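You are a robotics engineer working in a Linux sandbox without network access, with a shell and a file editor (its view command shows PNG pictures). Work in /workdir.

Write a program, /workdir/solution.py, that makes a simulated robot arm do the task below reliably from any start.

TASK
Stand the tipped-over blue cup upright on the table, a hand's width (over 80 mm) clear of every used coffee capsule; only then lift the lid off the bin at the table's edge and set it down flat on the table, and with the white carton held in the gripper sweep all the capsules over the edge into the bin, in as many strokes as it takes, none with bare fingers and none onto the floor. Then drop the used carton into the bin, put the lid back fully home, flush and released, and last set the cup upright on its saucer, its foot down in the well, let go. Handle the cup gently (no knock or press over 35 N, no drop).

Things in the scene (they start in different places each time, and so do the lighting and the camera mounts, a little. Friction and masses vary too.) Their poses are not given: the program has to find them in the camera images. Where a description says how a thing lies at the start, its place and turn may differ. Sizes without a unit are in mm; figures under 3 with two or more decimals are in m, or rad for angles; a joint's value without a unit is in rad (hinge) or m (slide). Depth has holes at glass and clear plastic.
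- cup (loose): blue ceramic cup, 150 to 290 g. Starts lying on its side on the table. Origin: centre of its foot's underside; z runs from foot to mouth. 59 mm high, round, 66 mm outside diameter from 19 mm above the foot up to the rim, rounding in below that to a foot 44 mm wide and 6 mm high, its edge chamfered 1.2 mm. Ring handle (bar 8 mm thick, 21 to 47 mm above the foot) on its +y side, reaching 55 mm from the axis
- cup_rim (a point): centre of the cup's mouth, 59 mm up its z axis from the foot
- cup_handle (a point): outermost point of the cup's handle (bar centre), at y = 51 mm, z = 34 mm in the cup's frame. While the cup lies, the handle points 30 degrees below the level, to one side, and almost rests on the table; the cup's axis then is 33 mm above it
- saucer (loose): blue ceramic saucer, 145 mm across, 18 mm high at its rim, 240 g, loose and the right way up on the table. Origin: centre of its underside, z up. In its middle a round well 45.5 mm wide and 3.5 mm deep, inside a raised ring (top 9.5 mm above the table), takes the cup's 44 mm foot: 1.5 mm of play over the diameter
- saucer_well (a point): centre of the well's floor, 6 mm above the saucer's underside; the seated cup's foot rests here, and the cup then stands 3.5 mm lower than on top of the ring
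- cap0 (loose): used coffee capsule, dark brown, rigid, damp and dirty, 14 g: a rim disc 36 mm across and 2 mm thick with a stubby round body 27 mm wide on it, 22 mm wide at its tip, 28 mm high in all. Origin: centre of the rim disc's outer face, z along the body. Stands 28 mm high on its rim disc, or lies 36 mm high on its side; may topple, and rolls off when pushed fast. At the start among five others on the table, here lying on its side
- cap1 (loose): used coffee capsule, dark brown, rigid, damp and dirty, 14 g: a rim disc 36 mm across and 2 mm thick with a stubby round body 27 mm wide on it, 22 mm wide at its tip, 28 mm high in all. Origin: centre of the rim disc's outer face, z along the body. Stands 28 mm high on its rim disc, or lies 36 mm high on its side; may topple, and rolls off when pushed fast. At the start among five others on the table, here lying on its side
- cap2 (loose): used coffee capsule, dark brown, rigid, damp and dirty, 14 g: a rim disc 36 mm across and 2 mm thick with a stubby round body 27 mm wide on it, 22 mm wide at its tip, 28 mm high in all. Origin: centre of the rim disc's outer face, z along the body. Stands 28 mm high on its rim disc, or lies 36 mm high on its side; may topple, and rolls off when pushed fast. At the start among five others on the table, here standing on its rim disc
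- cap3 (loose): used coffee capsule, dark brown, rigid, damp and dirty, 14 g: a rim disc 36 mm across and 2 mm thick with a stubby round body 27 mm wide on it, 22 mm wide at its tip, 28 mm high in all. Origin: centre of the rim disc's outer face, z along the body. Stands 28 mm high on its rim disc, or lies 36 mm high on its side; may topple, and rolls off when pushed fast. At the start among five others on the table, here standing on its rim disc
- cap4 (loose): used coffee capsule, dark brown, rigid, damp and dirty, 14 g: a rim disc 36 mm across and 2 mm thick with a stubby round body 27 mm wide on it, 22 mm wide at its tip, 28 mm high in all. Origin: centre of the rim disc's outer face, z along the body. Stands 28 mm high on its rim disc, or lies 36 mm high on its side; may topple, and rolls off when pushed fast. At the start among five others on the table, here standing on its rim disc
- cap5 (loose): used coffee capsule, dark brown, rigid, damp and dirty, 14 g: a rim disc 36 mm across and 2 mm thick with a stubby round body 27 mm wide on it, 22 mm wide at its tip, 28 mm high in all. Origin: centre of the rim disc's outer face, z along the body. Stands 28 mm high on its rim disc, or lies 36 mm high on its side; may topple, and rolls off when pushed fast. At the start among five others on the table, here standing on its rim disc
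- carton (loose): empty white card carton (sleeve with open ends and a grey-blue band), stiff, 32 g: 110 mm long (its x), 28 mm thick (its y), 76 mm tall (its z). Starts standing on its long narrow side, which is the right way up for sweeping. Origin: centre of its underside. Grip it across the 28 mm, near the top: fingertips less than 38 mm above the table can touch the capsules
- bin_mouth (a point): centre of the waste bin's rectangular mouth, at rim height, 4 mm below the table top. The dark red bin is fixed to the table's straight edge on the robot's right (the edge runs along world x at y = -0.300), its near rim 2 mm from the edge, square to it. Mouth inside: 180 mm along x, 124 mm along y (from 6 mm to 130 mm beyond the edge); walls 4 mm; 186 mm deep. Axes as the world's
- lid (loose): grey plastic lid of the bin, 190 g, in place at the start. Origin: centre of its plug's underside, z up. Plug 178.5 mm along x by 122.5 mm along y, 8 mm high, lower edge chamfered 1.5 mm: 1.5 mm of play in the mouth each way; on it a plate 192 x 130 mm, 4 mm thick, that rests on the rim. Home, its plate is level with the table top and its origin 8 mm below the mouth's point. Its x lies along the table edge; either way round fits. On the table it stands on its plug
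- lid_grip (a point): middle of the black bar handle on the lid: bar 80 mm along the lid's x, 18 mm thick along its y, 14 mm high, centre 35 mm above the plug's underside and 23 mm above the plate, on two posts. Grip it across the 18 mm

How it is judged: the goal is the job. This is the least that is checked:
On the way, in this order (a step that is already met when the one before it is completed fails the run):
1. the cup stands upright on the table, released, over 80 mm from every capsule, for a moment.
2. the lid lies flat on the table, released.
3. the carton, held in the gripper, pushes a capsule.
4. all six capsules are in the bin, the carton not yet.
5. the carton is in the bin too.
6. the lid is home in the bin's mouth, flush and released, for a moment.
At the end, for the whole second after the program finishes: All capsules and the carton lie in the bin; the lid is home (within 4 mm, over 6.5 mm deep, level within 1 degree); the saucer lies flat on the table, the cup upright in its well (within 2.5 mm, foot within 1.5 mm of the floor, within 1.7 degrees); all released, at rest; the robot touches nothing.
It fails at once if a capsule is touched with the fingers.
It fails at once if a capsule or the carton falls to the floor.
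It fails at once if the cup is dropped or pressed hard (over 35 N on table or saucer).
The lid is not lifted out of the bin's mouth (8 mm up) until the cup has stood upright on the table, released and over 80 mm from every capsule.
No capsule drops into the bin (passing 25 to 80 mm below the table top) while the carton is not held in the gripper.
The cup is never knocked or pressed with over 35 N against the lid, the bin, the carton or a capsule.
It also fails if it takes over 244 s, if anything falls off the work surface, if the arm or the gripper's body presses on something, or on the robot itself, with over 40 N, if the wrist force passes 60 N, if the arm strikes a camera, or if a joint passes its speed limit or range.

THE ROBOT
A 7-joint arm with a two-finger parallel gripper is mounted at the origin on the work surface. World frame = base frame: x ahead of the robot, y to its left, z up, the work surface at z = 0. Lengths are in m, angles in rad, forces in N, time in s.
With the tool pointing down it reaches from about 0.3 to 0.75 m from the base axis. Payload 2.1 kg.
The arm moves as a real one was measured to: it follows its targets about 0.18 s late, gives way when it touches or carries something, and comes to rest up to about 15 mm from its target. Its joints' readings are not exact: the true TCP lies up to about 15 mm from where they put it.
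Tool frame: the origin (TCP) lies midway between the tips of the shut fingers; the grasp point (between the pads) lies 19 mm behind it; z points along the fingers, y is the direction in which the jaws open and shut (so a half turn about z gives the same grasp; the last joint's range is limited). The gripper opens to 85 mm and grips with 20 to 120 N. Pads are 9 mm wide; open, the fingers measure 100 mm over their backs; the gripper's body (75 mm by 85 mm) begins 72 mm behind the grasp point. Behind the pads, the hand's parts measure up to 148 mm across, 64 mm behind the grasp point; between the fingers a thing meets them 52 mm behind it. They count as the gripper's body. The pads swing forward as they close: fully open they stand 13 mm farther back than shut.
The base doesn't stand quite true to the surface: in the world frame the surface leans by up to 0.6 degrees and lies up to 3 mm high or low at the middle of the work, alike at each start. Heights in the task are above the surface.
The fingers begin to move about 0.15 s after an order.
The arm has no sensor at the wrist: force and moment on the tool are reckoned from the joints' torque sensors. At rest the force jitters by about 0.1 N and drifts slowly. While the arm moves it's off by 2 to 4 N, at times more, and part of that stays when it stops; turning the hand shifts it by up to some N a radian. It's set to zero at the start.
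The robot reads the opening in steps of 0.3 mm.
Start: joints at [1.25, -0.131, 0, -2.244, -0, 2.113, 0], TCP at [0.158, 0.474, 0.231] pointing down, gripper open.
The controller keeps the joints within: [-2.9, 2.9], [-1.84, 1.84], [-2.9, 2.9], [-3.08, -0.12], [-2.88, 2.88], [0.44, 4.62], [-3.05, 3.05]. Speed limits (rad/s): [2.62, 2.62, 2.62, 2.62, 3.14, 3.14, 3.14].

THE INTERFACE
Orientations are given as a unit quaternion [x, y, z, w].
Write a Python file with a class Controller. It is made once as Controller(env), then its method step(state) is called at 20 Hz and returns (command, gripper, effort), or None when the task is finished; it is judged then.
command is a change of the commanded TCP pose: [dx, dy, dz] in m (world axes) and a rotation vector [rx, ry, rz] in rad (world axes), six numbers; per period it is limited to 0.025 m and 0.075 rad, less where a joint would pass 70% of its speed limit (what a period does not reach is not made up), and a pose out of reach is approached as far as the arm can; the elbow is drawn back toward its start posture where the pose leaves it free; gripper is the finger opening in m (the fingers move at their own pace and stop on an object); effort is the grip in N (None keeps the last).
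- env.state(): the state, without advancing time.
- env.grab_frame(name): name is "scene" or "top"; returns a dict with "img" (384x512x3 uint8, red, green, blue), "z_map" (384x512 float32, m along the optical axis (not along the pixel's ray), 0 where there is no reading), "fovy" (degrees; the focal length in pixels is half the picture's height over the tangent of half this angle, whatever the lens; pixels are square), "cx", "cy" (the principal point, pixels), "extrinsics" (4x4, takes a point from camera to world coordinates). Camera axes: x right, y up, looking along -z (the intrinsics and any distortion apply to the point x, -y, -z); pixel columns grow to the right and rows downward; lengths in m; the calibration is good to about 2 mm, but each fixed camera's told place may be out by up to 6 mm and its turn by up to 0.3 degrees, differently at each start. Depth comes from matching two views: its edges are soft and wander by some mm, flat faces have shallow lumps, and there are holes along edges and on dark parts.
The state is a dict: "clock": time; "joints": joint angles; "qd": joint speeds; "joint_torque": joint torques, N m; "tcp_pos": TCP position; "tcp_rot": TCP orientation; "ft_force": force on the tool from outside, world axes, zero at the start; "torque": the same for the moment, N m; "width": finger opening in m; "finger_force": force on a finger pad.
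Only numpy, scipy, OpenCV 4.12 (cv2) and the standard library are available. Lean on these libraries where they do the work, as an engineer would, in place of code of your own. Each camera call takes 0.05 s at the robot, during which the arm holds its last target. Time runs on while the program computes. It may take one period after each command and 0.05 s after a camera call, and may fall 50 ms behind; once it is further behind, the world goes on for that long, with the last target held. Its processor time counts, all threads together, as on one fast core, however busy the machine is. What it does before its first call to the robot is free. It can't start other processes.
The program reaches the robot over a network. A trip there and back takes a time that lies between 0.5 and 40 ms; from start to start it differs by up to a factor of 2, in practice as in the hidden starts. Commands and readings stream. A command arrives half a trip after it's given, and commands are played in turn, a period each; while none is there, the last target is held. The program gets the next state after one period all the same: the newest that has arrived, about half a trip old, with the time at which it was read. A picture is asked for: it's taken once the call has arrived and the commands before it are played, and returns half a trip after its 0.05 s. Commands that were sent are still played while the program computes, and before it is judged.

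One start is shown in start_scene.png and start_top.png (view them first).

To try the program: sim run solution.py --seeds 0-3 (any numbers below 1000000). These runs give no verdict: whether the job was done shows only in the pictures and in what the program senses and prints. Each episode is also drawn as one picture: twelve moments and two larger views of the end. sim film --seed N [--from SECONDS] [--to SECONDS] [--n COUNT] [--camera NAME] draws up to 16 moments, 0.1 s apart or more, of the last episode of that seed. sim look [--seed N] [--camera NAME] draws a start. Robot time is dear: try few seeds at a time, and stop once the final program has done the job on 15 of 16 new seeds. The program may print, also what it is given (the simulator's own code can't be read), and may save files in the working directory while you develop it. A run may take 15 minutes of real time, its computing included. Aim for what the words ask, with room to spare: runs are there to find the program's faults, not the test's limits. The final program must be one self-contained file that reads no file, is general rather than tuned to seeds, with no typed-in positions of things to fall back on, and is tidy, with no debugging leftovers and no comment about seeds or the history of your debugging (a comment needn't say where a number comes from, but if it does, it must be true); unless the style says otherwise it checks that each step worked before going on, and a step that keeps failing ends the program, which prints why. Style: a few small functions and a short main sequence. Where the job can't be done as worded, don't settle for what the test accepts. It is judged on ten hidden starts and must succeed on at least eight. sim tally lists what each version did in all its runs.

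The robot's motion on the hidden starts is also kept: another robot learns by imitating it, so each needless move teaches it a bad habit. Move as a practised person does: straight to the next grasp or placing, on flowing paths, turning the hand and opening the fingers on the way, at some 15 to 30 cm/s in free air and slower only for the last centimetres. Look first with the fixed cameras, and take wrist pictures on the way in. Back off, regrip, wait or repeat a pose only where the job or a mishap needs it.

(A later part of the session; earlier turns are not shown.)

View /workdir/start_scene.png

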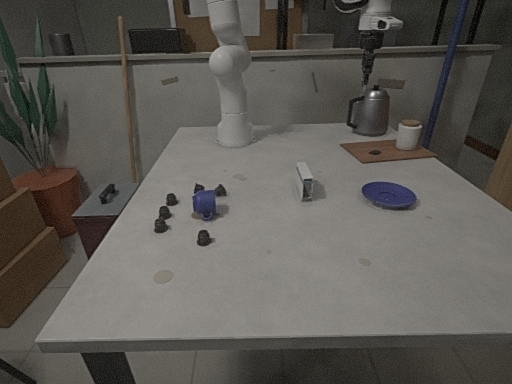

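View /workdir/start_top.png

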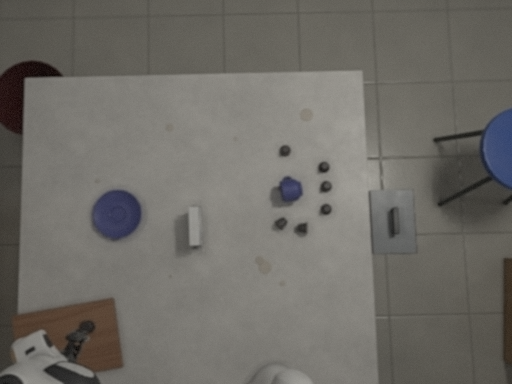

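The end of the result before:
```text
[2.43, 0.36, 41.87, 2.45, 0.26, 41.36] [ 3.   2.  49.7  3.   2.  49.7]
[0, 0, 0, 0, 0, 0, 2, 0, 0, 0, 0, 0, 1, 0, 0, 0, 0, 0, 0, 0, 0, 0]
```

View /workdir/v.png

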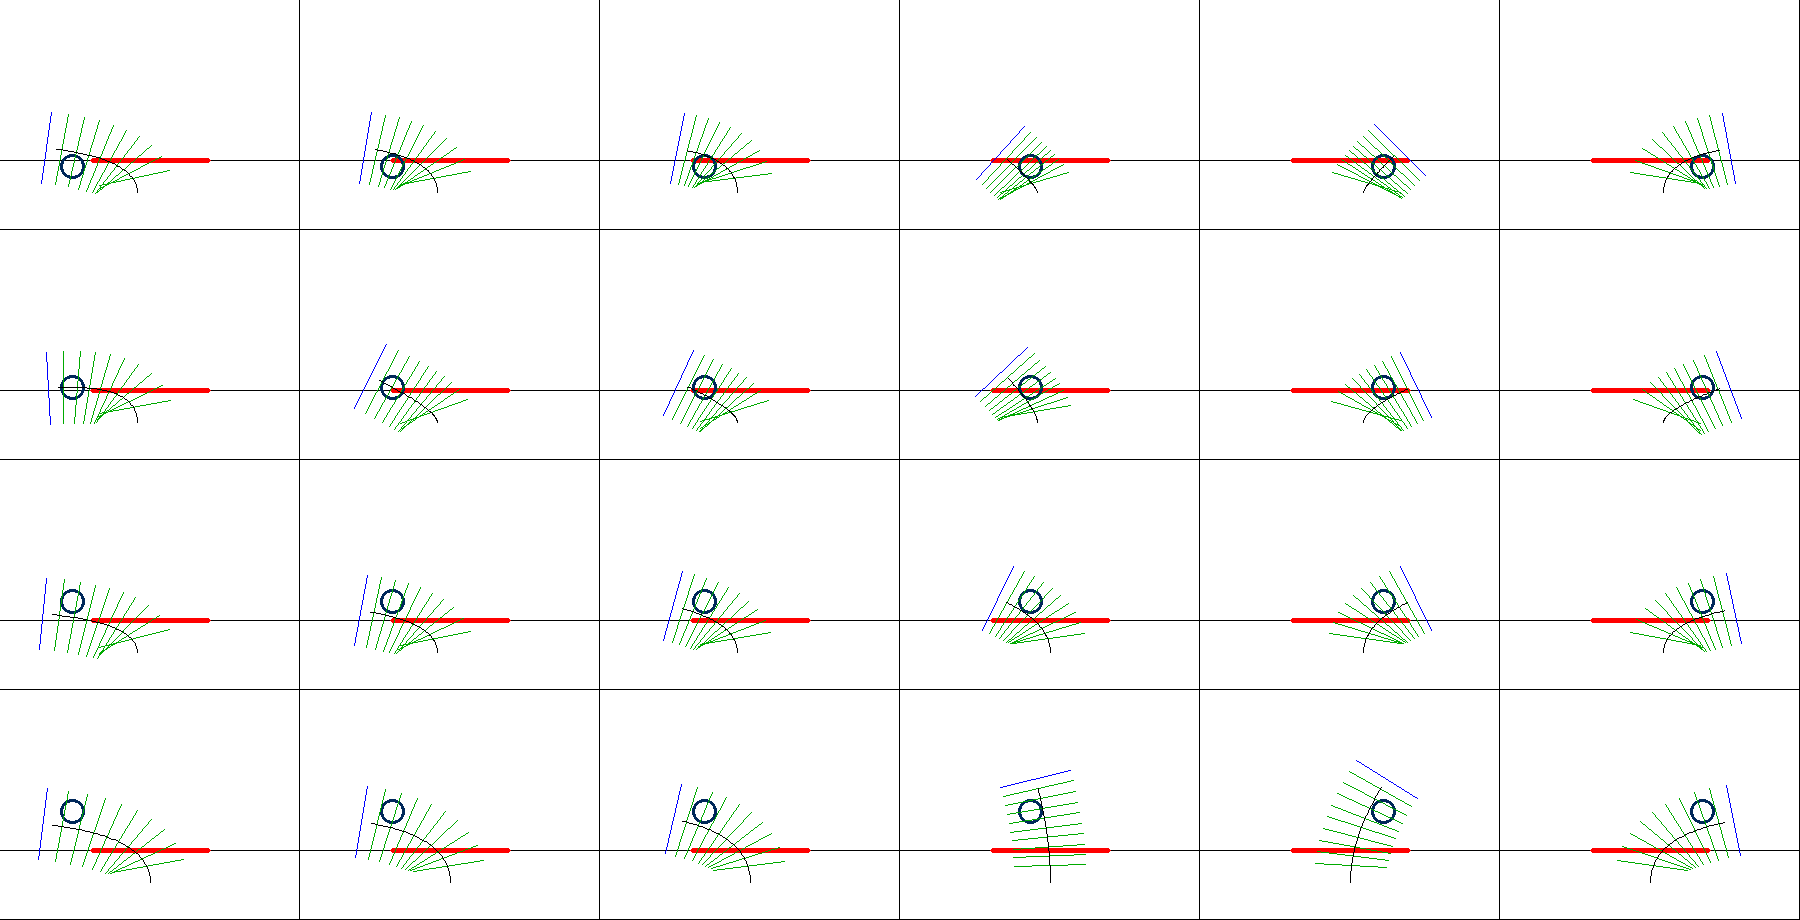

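```bash
cd /workdir; md5sum solution.py; sim run solution.py --seeds 614,610; sim film --seed 614 --from 29 --to 51.5 --n 16 --camera scene
```

```text
b3b8c69c9a7fdb3a5e174445abbb9194  solution.py
seed 614: ran (69.86 s, 0.07 s of it while the program computed)
  peaks (forces smoothed over 0.04 s; joint_speed as a share of its limit): {'wrist_N': 5.83, 'joint_speed': 0.43}
  printed:
    Done
seed 610: ran (78.1 s, 0.09 s of it while the program computed)
  peaks (forces smoothed over 0.04 s; joint_speed as a share of its limit): {'wrist_N': 7.44, 'joint_speed': 0.39}
  printed:
    Done
seed 610 drawn, picture: /workdir/pics/film_189_610.png
seed 614 drawn, picture: /workdir/pics/film_189_614.png
2 run
picture: /workdir/pics/part_8_614.png
```

View /workdir/pics/part_8_614.png

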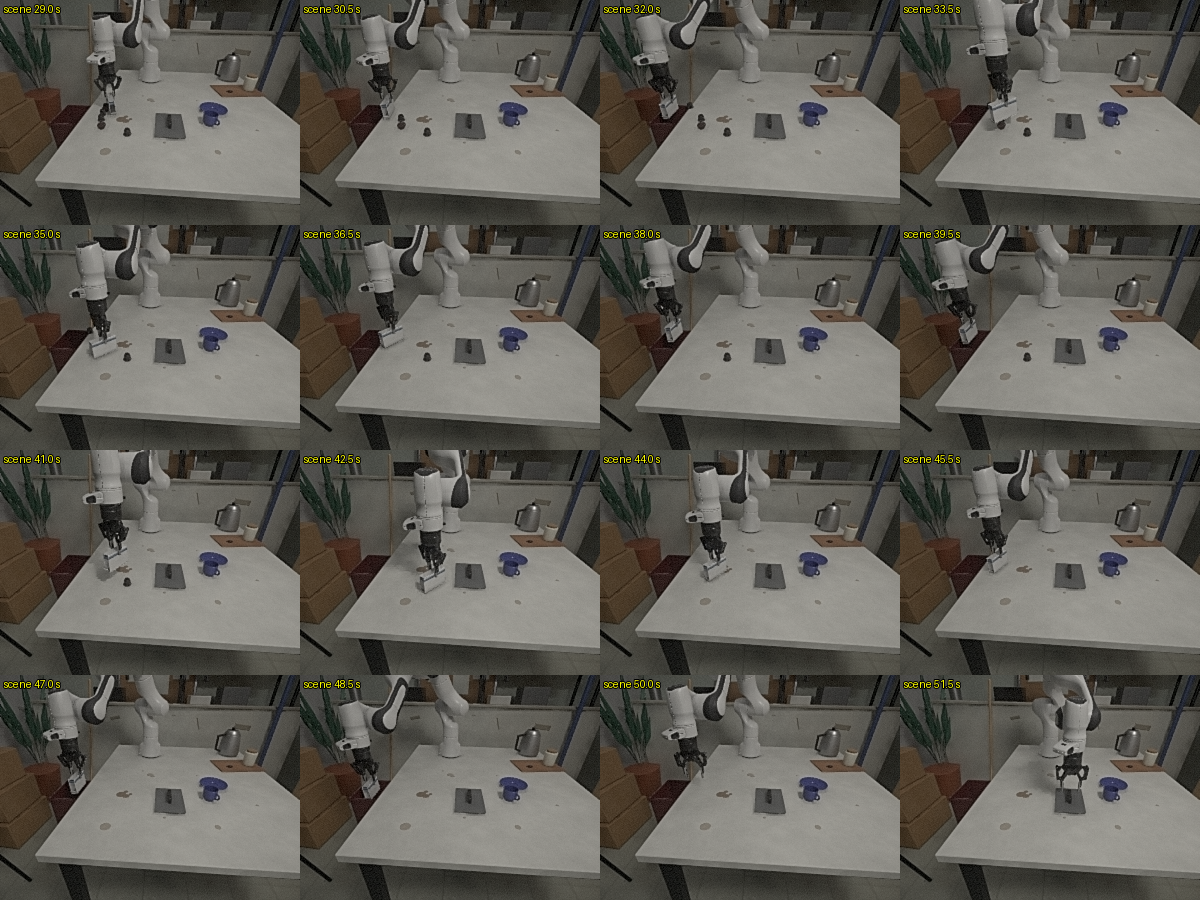

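```bash
cd /workdir; sim film --seed 614 --from 30.8 --to 31.7 --n 4 --camera scene; sim film --seed 614 --from 32.0 --to 32.9 --n 4 --camera scene;  sim film --seed 614 --from 33.2 --to 34.1 --n 4 --camera top; python3 - <<'E'
import cv2,glob,os,numpy as np
fs=sorted(glob.glob('pics/part_*_614.png'),key=os.path.getmtime)[-3:];rows=[]
for n,f in enumerate(fs):
    im=cv2.imread(f);x,y=(115,170) if n<2 else (395,180)
    rows.append(np.hstack([cv2.convertScaleAbs(cv2.resize(im[j+y:j+y+100,i+x:i+x+100],None,fx=4.5,fy=4.5,interpolation=cv2.INTER_CUBIC),alpha=2.2) for j in(0,450) for i in(0,600)]))
cv2.imwrite('v.png',np.vstack(rows))
E
```

View /workdir/v.png

```text
picture: /workdir/pics/part_9_614.png
picture: /workdir/pics/part_10_614.png
picture: /workdir/pics/part_11_614.png
```

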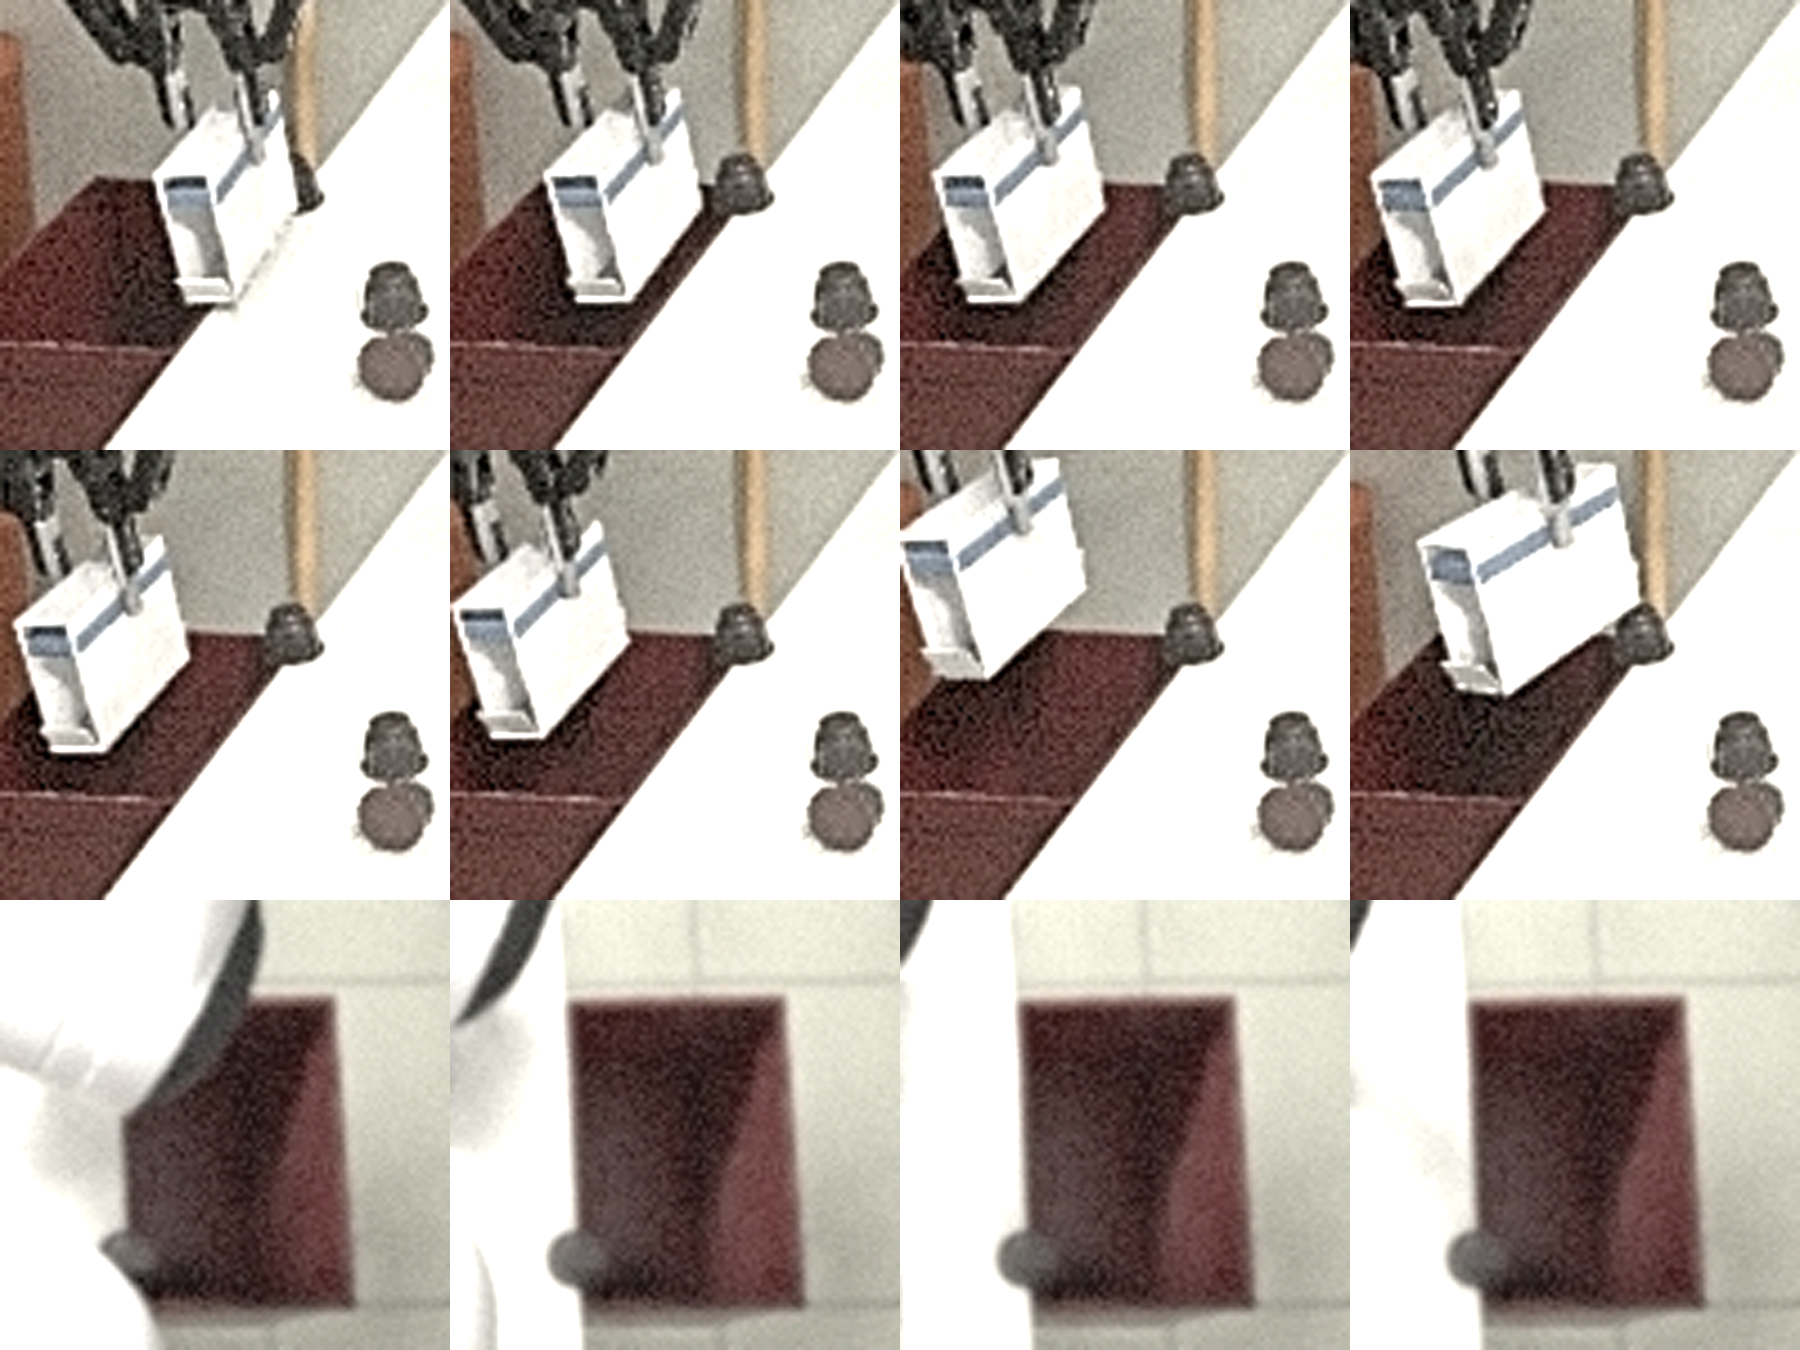

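```bash
cd /workdir; sim film --seed 614 --from 36.9 --to 37.35 --n 4 --camera scene; sim film --seed 614 --from 37.5 --to 37.95 --n 4 --camera scene;  sim film --seed 614 --from 38.1 --to 39.0 --n 4 --camera scene; python3 - <<'E'
import cv2,glob,os,numpy as np
fs=sorted(glob.glob('pics/part_*_614.png'),key=os.path.getmtime)[-3:];rows=[]
for n,f in enumerate(fs):
    im=cv2.imread(f);x,y=(115,170)
    rows.append(np.hstack([cv2.convertScaleAbs(cv2.resize(im[j+y:j+y+100,i+x:i+x+100],None,fx=4,fy=4,interpolation=cv2.INTER_CUBIC),alpha=2) for j in(0,450) for i in(0,600)]))
cv2.imwrite('v.png',np.vstack(rows))
E
```

View /workdir/v.png

```text
picture: /workdir/pics/part_12_614.png
picture: /workdir/pics/part_13_614.png
picture: /workdir/pics/part_14_614.png
```

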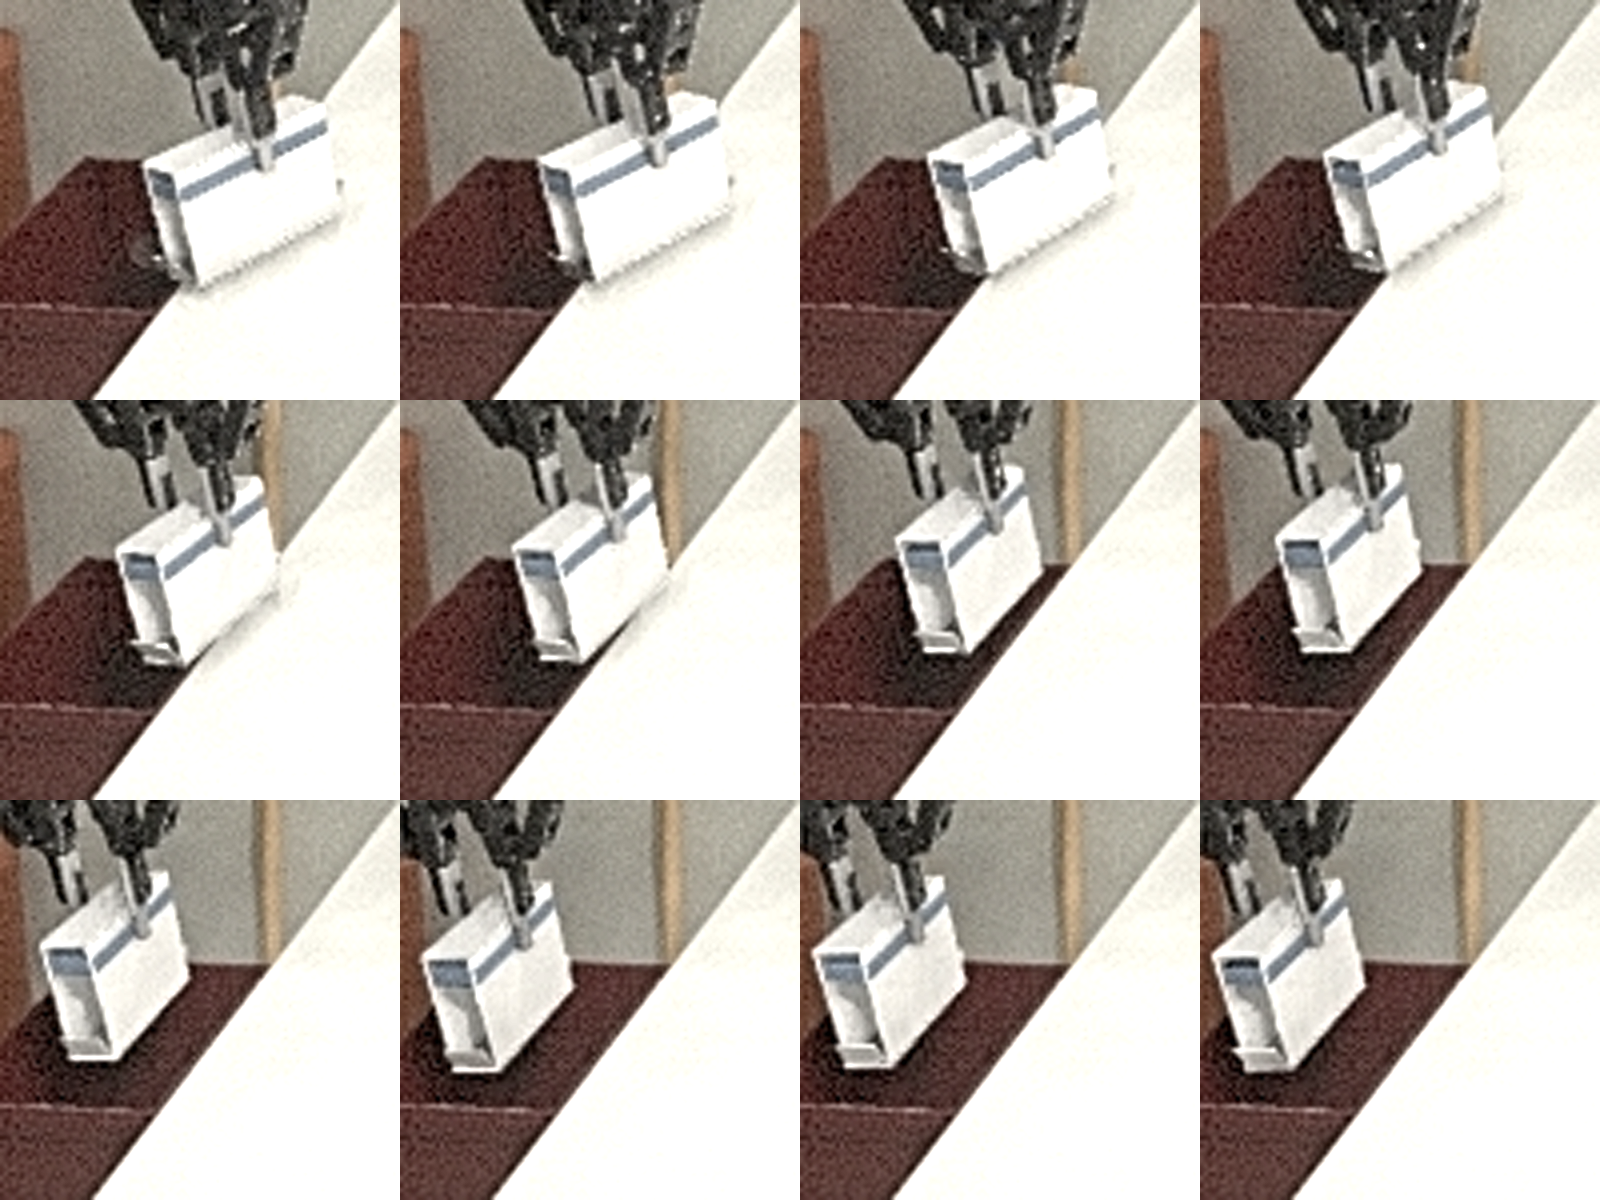

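```bash
cd /workdir; diff old_v5.py solution.py | grep '^>' ; python3 -m pyflakes solution.py; grep -n "open(\|seed\|pickle\|print" solution.py; wc -l solution.py
```

```bash
cd /workdir; md5sum solution.py; sim run solution.py --seeds 700-707 | grep -v drawn
```

```text
> OPEN, AJAR = 0.085, 0.064           # finger openings
> CARRY = 0.115                       # lift that clears everything on the table
> CARTON_GAP = 0.009                  # height of its underside while sweeping
>         """+1 on the dark blue ceramic, even in deep shade; -1 elsewhere."""
>         tint = cv2.GaussianBlur(self.blueness(), (0, 0), 0.6) / (self.grey() + 0.05)
>         return np.clip(np.minimum(tint - 0.2, 0.72 - self.grey()) / 0.1, -1, 1)
>     turns = [(yaw, side) for yaw in np.radians(range(-180, 180, 12)) for side in (1, -1)]
>     cues = [weight * (c.china() + 10 * c.edges()) for c, weight in zip(cams, (3, 1))]  # top shows the handle best
>     (yaw, side), seen = best(cues, [guess, guess], turns, (7,))
>     turns = [(yaw + step, side) for step in np.radians(range(-14, 15, 2))]
> def find_lid_bar(points):
>     bar = points[(abs(out - MOUTH_FROM_EDGE) < 0.04) & (abs(points[..., 2] - 0.028) < 0.015)]
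>     return np.r_[bar.mean(0)[:2], 0.023]
>     p = p[(abs(p[..., 2] - 0.028) < 0.014) & (cam.grey() < 0.62) & in_reach(p) & (p[..., 1] > edge - 0.02)]
>     w.bar = find_lid_bar(points)
>     w.lean = choose_lean(w)
> def choose_lean(w):
>     """The hand's lean over the lying cup's mouth: 45 degrees, or less if the carton stands in the way."""
>     ridge = w.carton + flat(np.linspace(-0.055, 0.055, 12) * np.exp(1j * w.carton_yaw)) + 0.076 * UP
>     for lean in np.radians([45, 40, 35, 30]):
>         local = hand(w.cup_yaw, -lean).inv().apply(ridge - w.cup)
>         if (abs(local[:, :2]) > [0.05, 0.1]).any(1).all():
>             break
>     return lean
> 
> 
>     """The nearest free place beside the saucer, by choice beyond it, and the way the hand leans there."""
>     aside = spots - spot(w.saucer)
>     k = np.where(free, abs(spots - spot(w.cup)) + 3 * abs(aside) + 3 * np.maximum(-aside.real, 0), np.inf).argmin()
>     """The free place nearest the bin that is wide of where swept capsules may stray."""
>     spots = (np.arange(0.1, 0.75, 0.01)[:, None] + 1j * np.arange(EDGE_Y + 0.09, 0.5, 0.01)).ravel()
>     for tree, room in ((clutter, 0.04), (cKDTree(flat(np.r_[w.capsules, spot(w.cup_spot)])), 0.085)):
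>     lanes = np.linspace(w.capsules, w.gate, 5)
>     gaps = abs((spots[:, None] + LID_PLATE)[..., None, None] - lanes).min((1, 3))
>     cramped = np.maximum([0.11, 0.17, 0.19, 0.19, 0.19] - gaps, 0).max(1)
>     return flat(spots[(abs(spots - w.gate) + 10 * cramped).argmin()])
>     bend += np.clip((c - gate).imag - 0.055, -0.06, 0)  # a capsule at the very edge can be pushed straight over
>     tips = np.concatenate([middle + heading * (0.029 + side) for side in (0.07j, -0.07j)])
>     cost += 50 * peril(tips, gate).max(0)  # where a capsule that slips off would lie
>             self.goal, before = (row[:3], Rot.from_quat(row[3:])), self.state
>             if all(np.linalg.norm(state["ft_force"]) > 20 for state in (before, self.state)):
>         while self.pose[0][2] > pos[2] + depth / 2:
>     """Come in aslant over the mouth, so that a quarter turn stands the cup up."""
>     rot = hand(w.cup_yaw, -w.lean, -0.17 * w.cup_side) * w.flip  # rolled a little off the handle
>     upright = hand(w.heading, np.pi / 2 - w.lean) * w.flip
>     yield from arm.touch(arm.over(down + 0.016 * UP, upright, down[2] + CARRY))
>     rough = slide(w.top, w.top.china() + 10 * w.top.edges(), CUP_MOUTH, w.cup_spot, reaches=(8, 2))[0]
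>     heights = w.top.cloud()[..., 2]
>     floor, wall = (np.median(map_coordinates(heights, w.top.project(rough + lathe((r, 59))).T[::-1], order=0))
>                    for r in (10, 28))
>     if floor > 0.035 or wall < 0.012 or abs(w.capsules - spot(rough)).min() < 0.14:
>     play = np.clip(w.skew, -0.00075, 0.00075)  # the jaws have pulled the lid to one side of the mouth
>     w.lid_home = arm.grasped + play, arm.pose[1]
>     over_bin = np.r_[w.lid_home[0][:2], height], hand(0), 0.15  # there the carton does not hide the edge
>         yield from arm.move(*arm.over(*stroke[0][:2], height + 0.07), *stroke[1:], over_bin)
>         capsules = find_capsules(w.scene, w.gate.imag, (w.lid_spot, (0.115, 0.085)), (w.cup, 0.09), (w.saucer, 0.1))
> def drop_carton(arm):
>     yield from arm.move((arm.goal[0] - 0.04 * UP, hand(0), 0.15))
>     if (abs(w.top.cloud() - w.bar - 0.015 * UP) < [0.11, 0.095, 0.024]).all(-1).sum() > 30:
>         raise Failure("something sticks out of the bin or lies at its rim")
>     dragged = 0.5 * jaws * (jaws @ regripped)  # hand and cup both give way as the jaws close
>     well = arm.grasped - dragged + w.saucer - w.cup + 0.006 * UP
>     yield from drop_carton(arm)
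563:        print("Did not manage to", what)
740:            print("Done")
743:            print("Stopped:", why)
745 solution.py
```

```text
b3b8c69c9a7fdb3a5e174445abbb9194  solution.py
seed 700: ran (78.28 s, 0.08 s of it while the program computed)
  peaks (forces smoothed over 0.04 s; joint_speed as a share of its limit): {'wrist_N': 6.13, 'joint_speed': 0.4}
  printed:
    Done
seed 701: ran (78.83 s, 0.09 s of it while the program computed)
  peaks (forces smoothed over 0.04 s; joint_speed as a share of its limit): {'wrist_N': 8.39, 'joint_speed': 0.38}
  printed:
    Done
seed 702: ran (85.13 s, 0.1 s of it while the program computed)
  peaks (forces smoothed over 0.04 s; joint_speed as a share of its limit): {'wrist_N': 7.25, 'joint_speed': 0.44}
  printed:
    Done
seed 703: ran (78.87 s, 0.08 s of it while the program computed)
  peaks (forces smoothed over 0.04 s; joint_speed as a share of its limit): {'wrist_N': 7.36, 'joint_speed': 0.46}
  printed:
    Done
seed 704: ran (71.09 s, 0.1 s of it while the program computed)
  peaks (forces smoothed over 0.04 s; joint_speed as a share of its limit): {'wrist_N': 6.53, 'joint_speed': 0.41}
  printed:
    Done
seed 705: ran (64.83 s)
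  peaks (forces smoothed over 0.04 s; joint_speed as a share of its limit): {'wrist_N': 5.22, 'joint_speed': 0.44}
  printed:
    Done
seed 706: ran (65.77 s, 0.08 s of it while the program computed)
  peaks (forces smoothed over 0.04 s; joint_speed as a share of its limit): {'wrist_N': 7.53, 'joint_speed': 0.42}
  printed:
    Done
seed 707: ran (66.49 s, 0.07 s of it while the program computed)
  peaks (forces smoothed over 0.04 s; joint_speed as a share of its limit): {'wrist_N': 12.83, 'joint_speed': 0.52}
  printed:
    Done
8 run
```

```bash
cd /workdir; sim run solution.py --seeds 708-715 | grep -v drawn; python3 - <<'E'
import cv2,glob,numpy as np
for n,r in enumerate((range(700,708),range(708,716))):
    ims=[]
    for s in r:
        im=cv2.imread(sorted(glob.glob(f'pics/film_*_{s}.png'))[-1])[675:];im=cv2.convertScaleAbs(cv2.resize(im,None,fx=.8,fy=.8,interpolation=cv2.INTER_AREA),alpha=1.3);cv2.putText(im,str(s),(100,20),0,.7,(0,255,255),2);ims.append(im)
    cv2.imwrite(f'v{n+1}.png',np.vstack([np.hstack(ims[k:k+2]) for k in range(0,8,2)]))
E
```

View /workdir/v1.png

View /workdir/v2.png

```text
seed 708: ran (65.65 s, 0.08 s of it while the program computed)
  peaks (forces smoothed over 0.04 s; joint_speed as a share of its limit): {'wrist_N': 8.16, 'joint_speed': 0.39}
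  printed:
    Done
seed 709: ran (75.65 s, 0.13 s of it while the program computed)
  peaks (forces smoothed over 0.04 s; joint_speed as a share of its limit): {'wrist_N': 13.05, 'joint_speed': 0.45}
  printed:
    Done
seed 710: ran (65.44 s, 0.09 s of it while the program computed)
  peaks (forces smoothed over 0.04 s; joint_speed as a share of its limit): {'wrist_N': 7.12, 'joint_speed': 0.4}
  printed:
    Done
seed 711: ran (72.22 s, 0.06 s of it while the program computed)
  peaks (forces smoothed over 0.04 s; joint_speed as a share of its limit): {'wrist_N': 9.21, 'joint_speed': 0.4}
  printed:
    Done
seed 712: ran (78.09 s, 0.09 s of it while the program computed)
  peaks (forces smoothed over 0.04 s; joint_speed as a share of its limit): {'wrist_N': 8.01, 'joint_speed': 0.46}
  printed:
    Done
seed 713: ran (63.87 s, 0.07 s of it while the program computed)
  peaks (forces smoothed over 0.04 s; joint_speed as a share of its limit): {'wrist_N': 4.54, 'joint_speed': 0.42}
  printed:
    Done
seed 714: ran (75.43 s, 0.07 s of it while the program computed)
  peaks (forces smoothed over 0.04 s; joint_speed as a share of its limit): {'wrist_N': 4.46, 'joint_speed': 0.44}
  printed:
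    Done
seed 715: ran (63.83 s, 0.1 s of it while the program computed)
  peaks (forces smoothed over 0.04 s; joint_speed as a share of its limit): {'wrist_N': 4.12, 'joint_speed': 0.45}
  printed:
    Done
8 run
```

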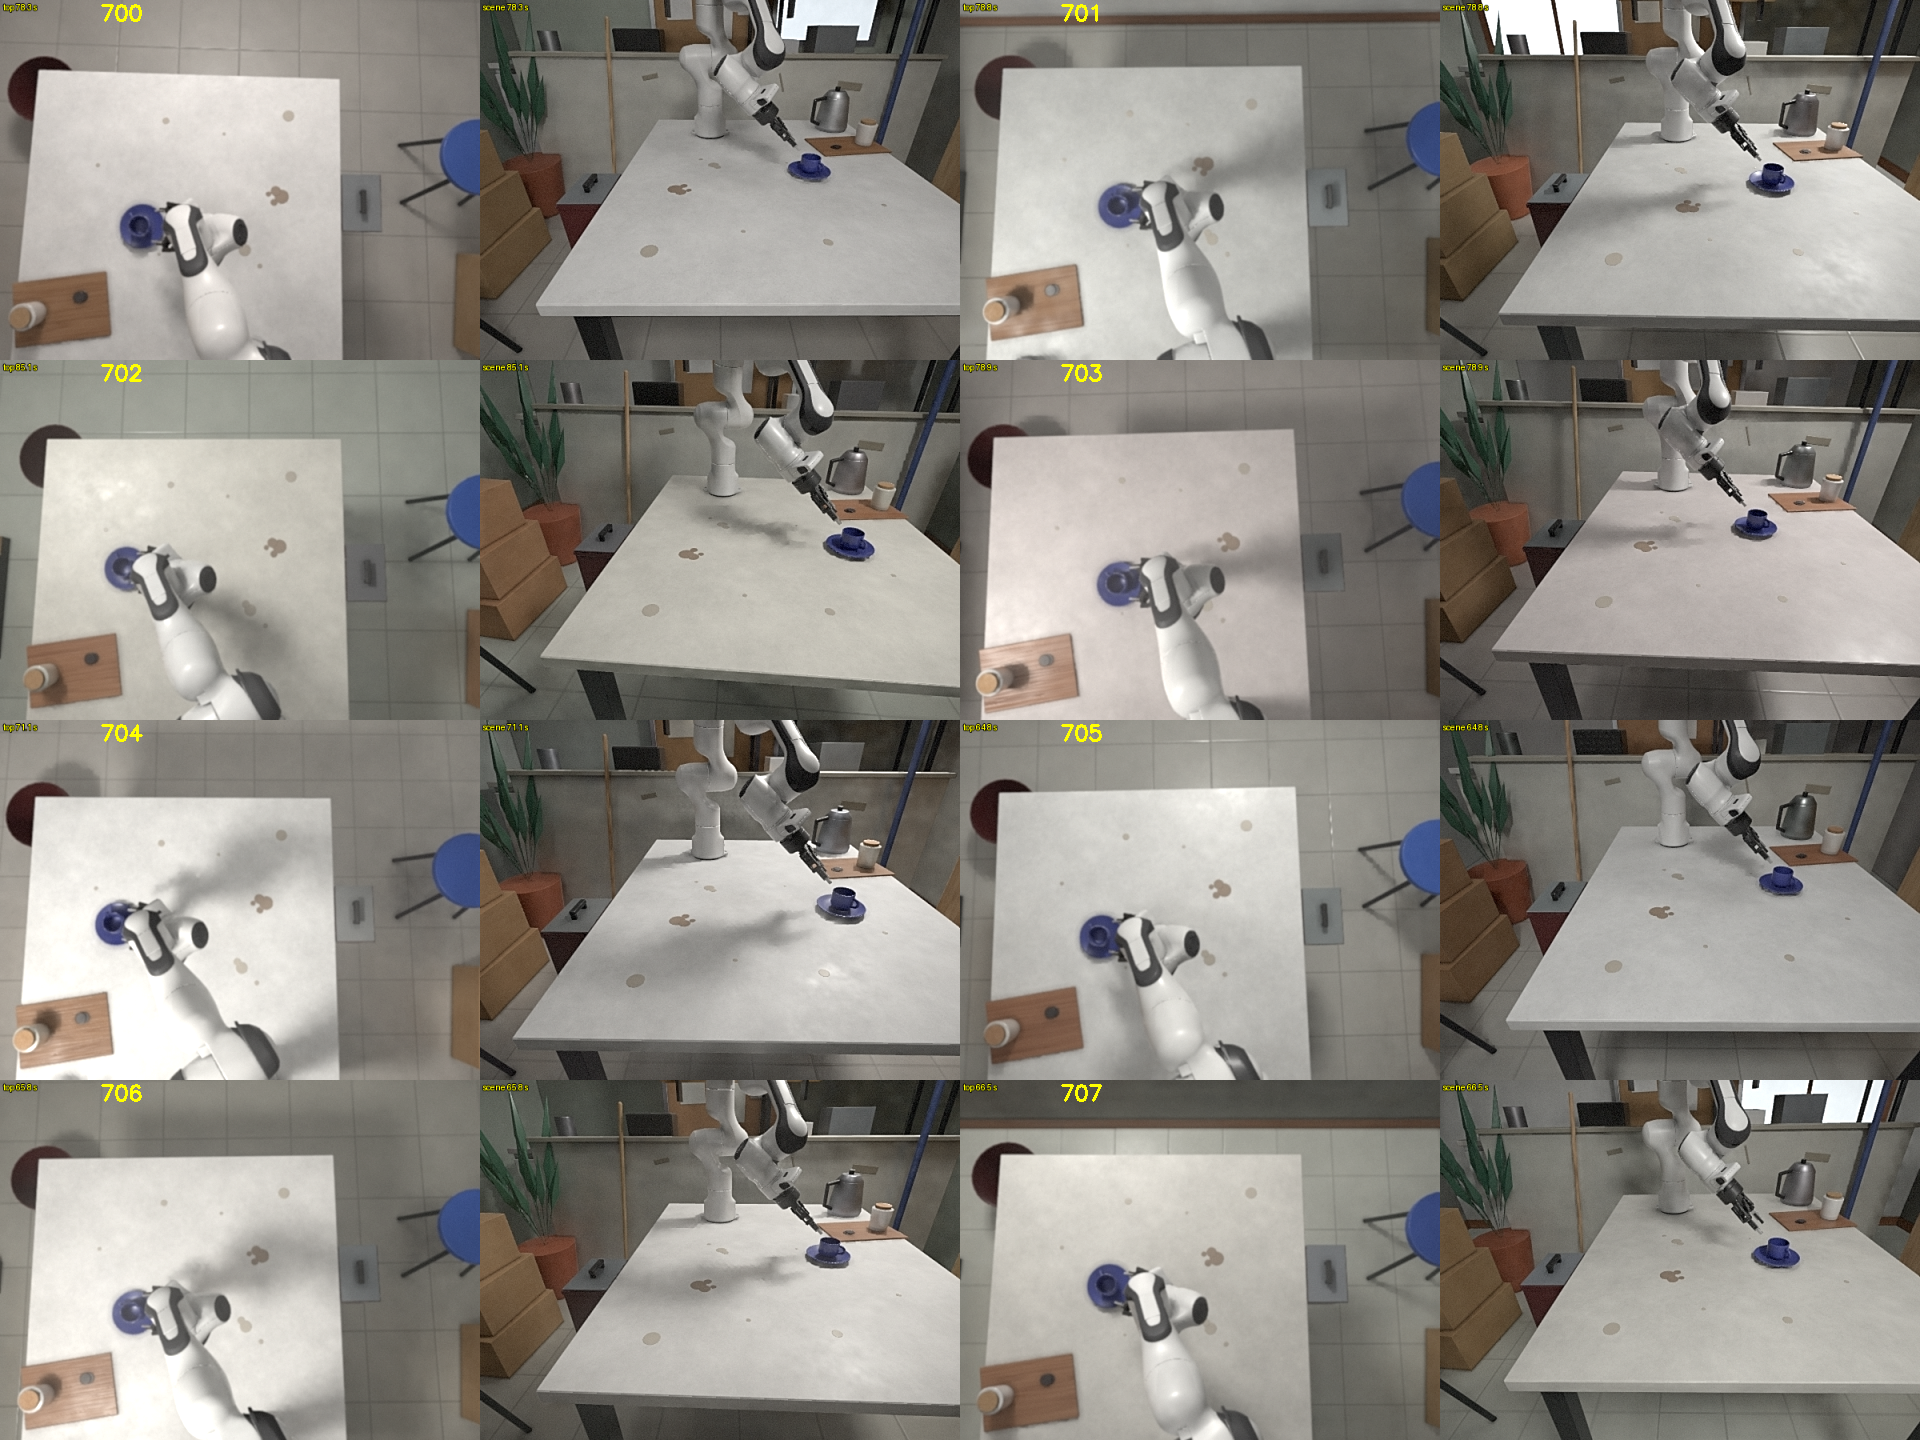

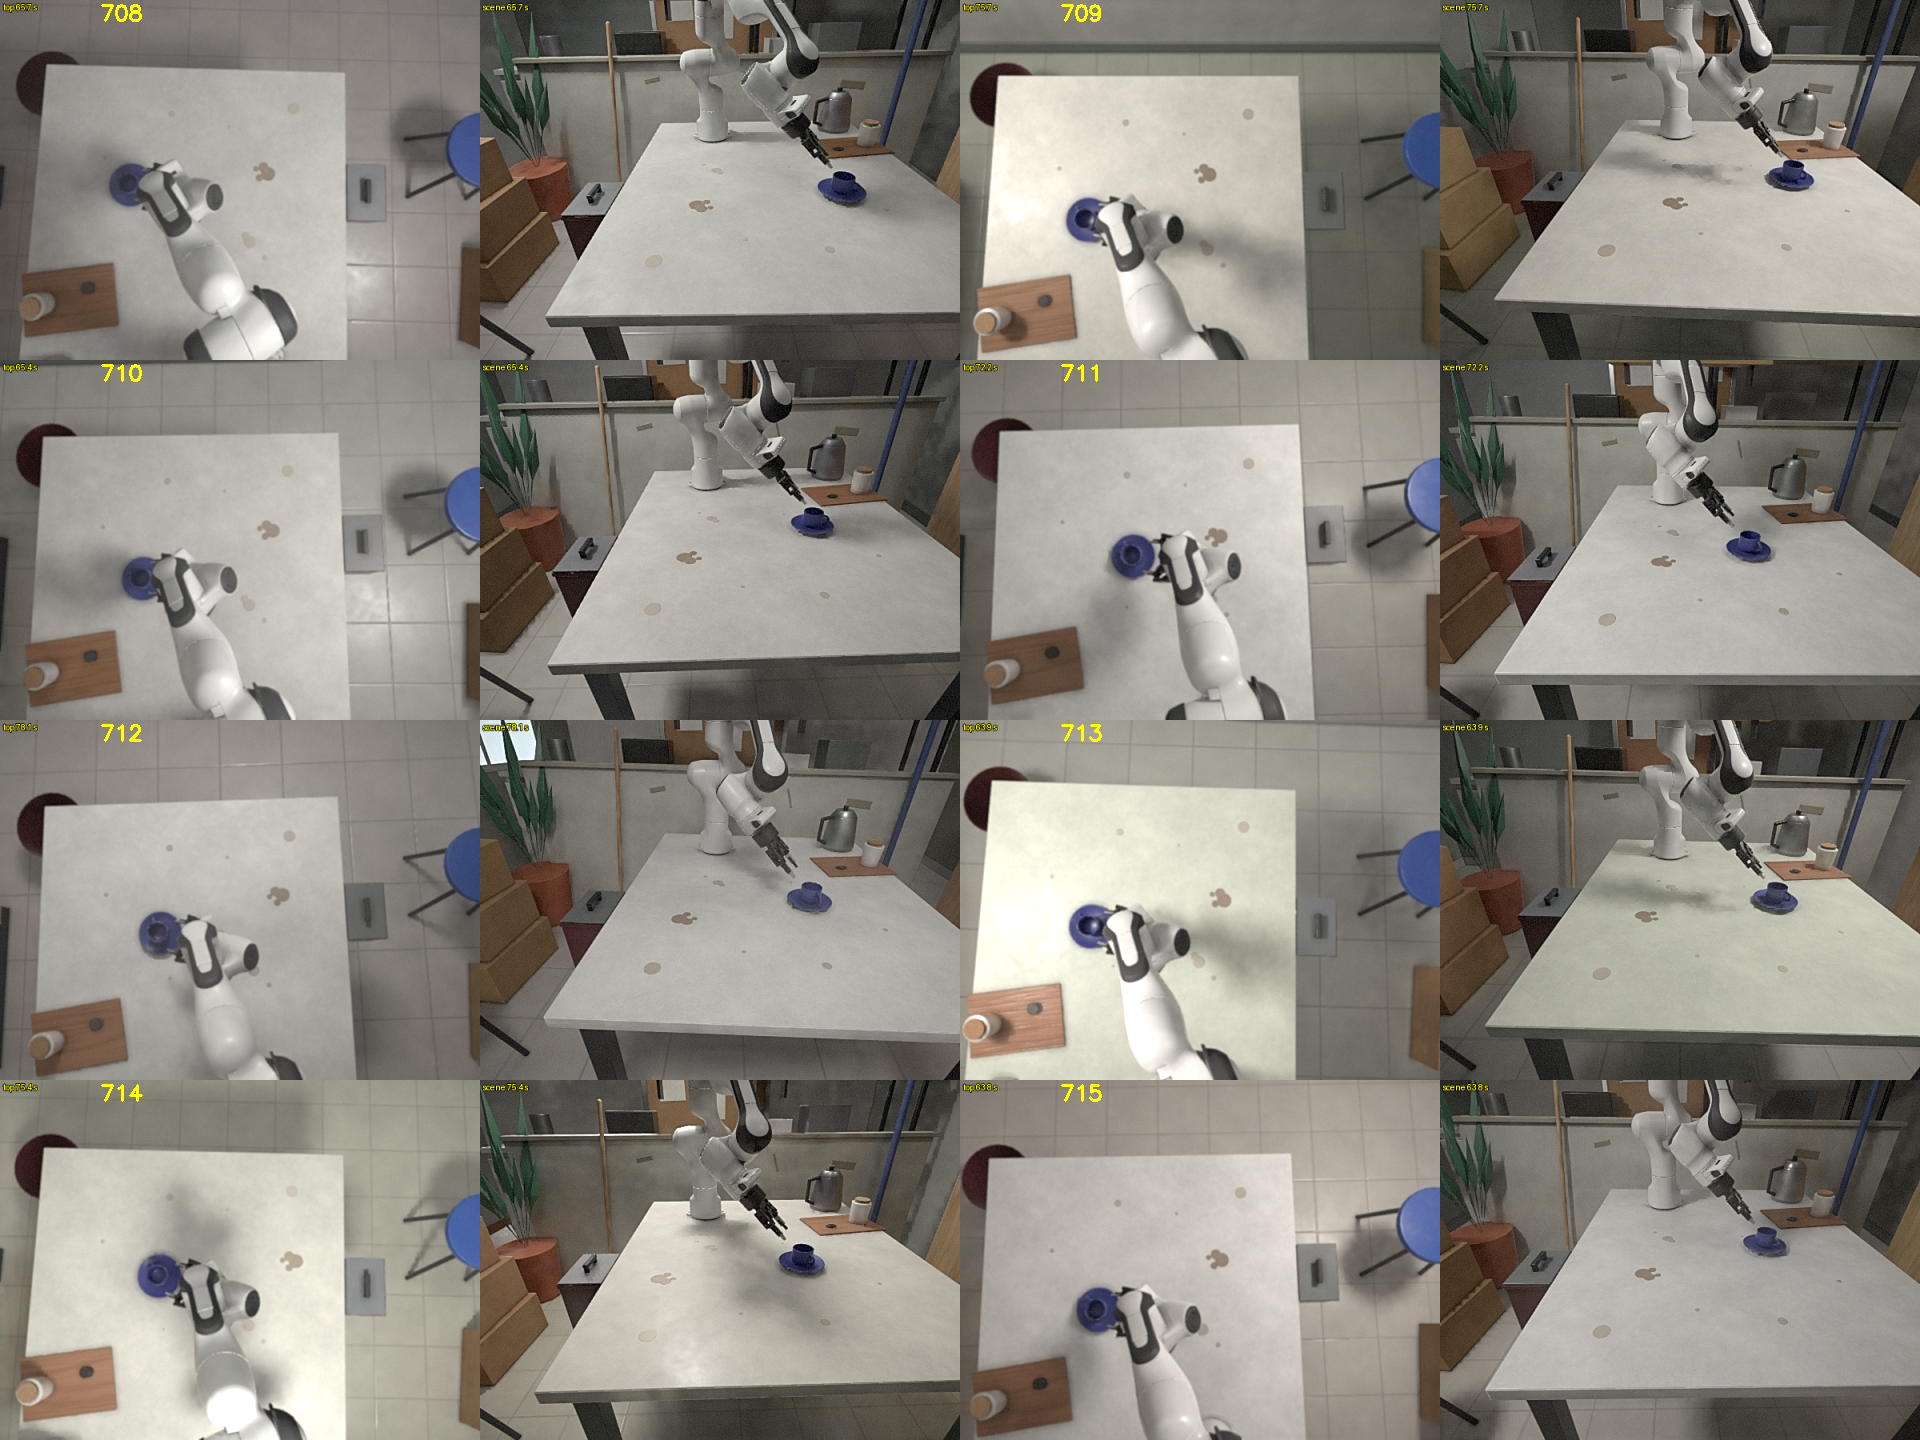

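```bash
cd /workdir; md5sum solution.py; sim tally | cut -c1-220 | tail -50
```

```text
b3b8c69c9a7fdb3a5e174445abbb9194  solution.py
versions 1-7: 54 runs
version 8, dev.py: 3 runs, on seeds 200,207,223; peak wrist force 7 N, highest fall 170 mm
version 9, dev.py: 4 runs, on seeds 200-201,206,216; peak wrist force 11 N, highest fall 171 mm
version 10, solution.py: 4 runs, on seeds 100-103; peak wrist force 27 N, highest fall 169 mm
version 11, probe2.py: 80 runs, on seeds 103,300-362,600-615; peak wrist force 0 N, highest fall 0 mm
version 12, dev.py: 4 runs, on seeds 103,315,319,353; peak wrist force 13 N, highest fall 186 mm
version 13, solution.py: 8 runs, on seeds 400-407; peak wrist force 12 N, highest fall 188 mm
version 14, dev.py: 2 runs, on seeds 401,403; peak wrist force 5 N, highest fall 0 mm
version 15, solution.py: 8 runs, on seeds 401,403,500-505; peak wrist force 13 N, highest fall 173 mm
version 16, dev.py: 1 runs, on seeds 503; peak wrist force 8 N, highest fall 133 mm
version 17, dev.py: 3 runs, on seeds 301,339,503; peak wrist force 8 N, highest fall 187 mm
version 18, solution.py: 16 runs, on seeds 600-615; peak wrist force 16 N, highest fall 191 mm
version 19, solution.py as it stands: 18 runs, on seeds 610,614,700-715; peak wrist force 13 N, highest fall 186 mm
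```

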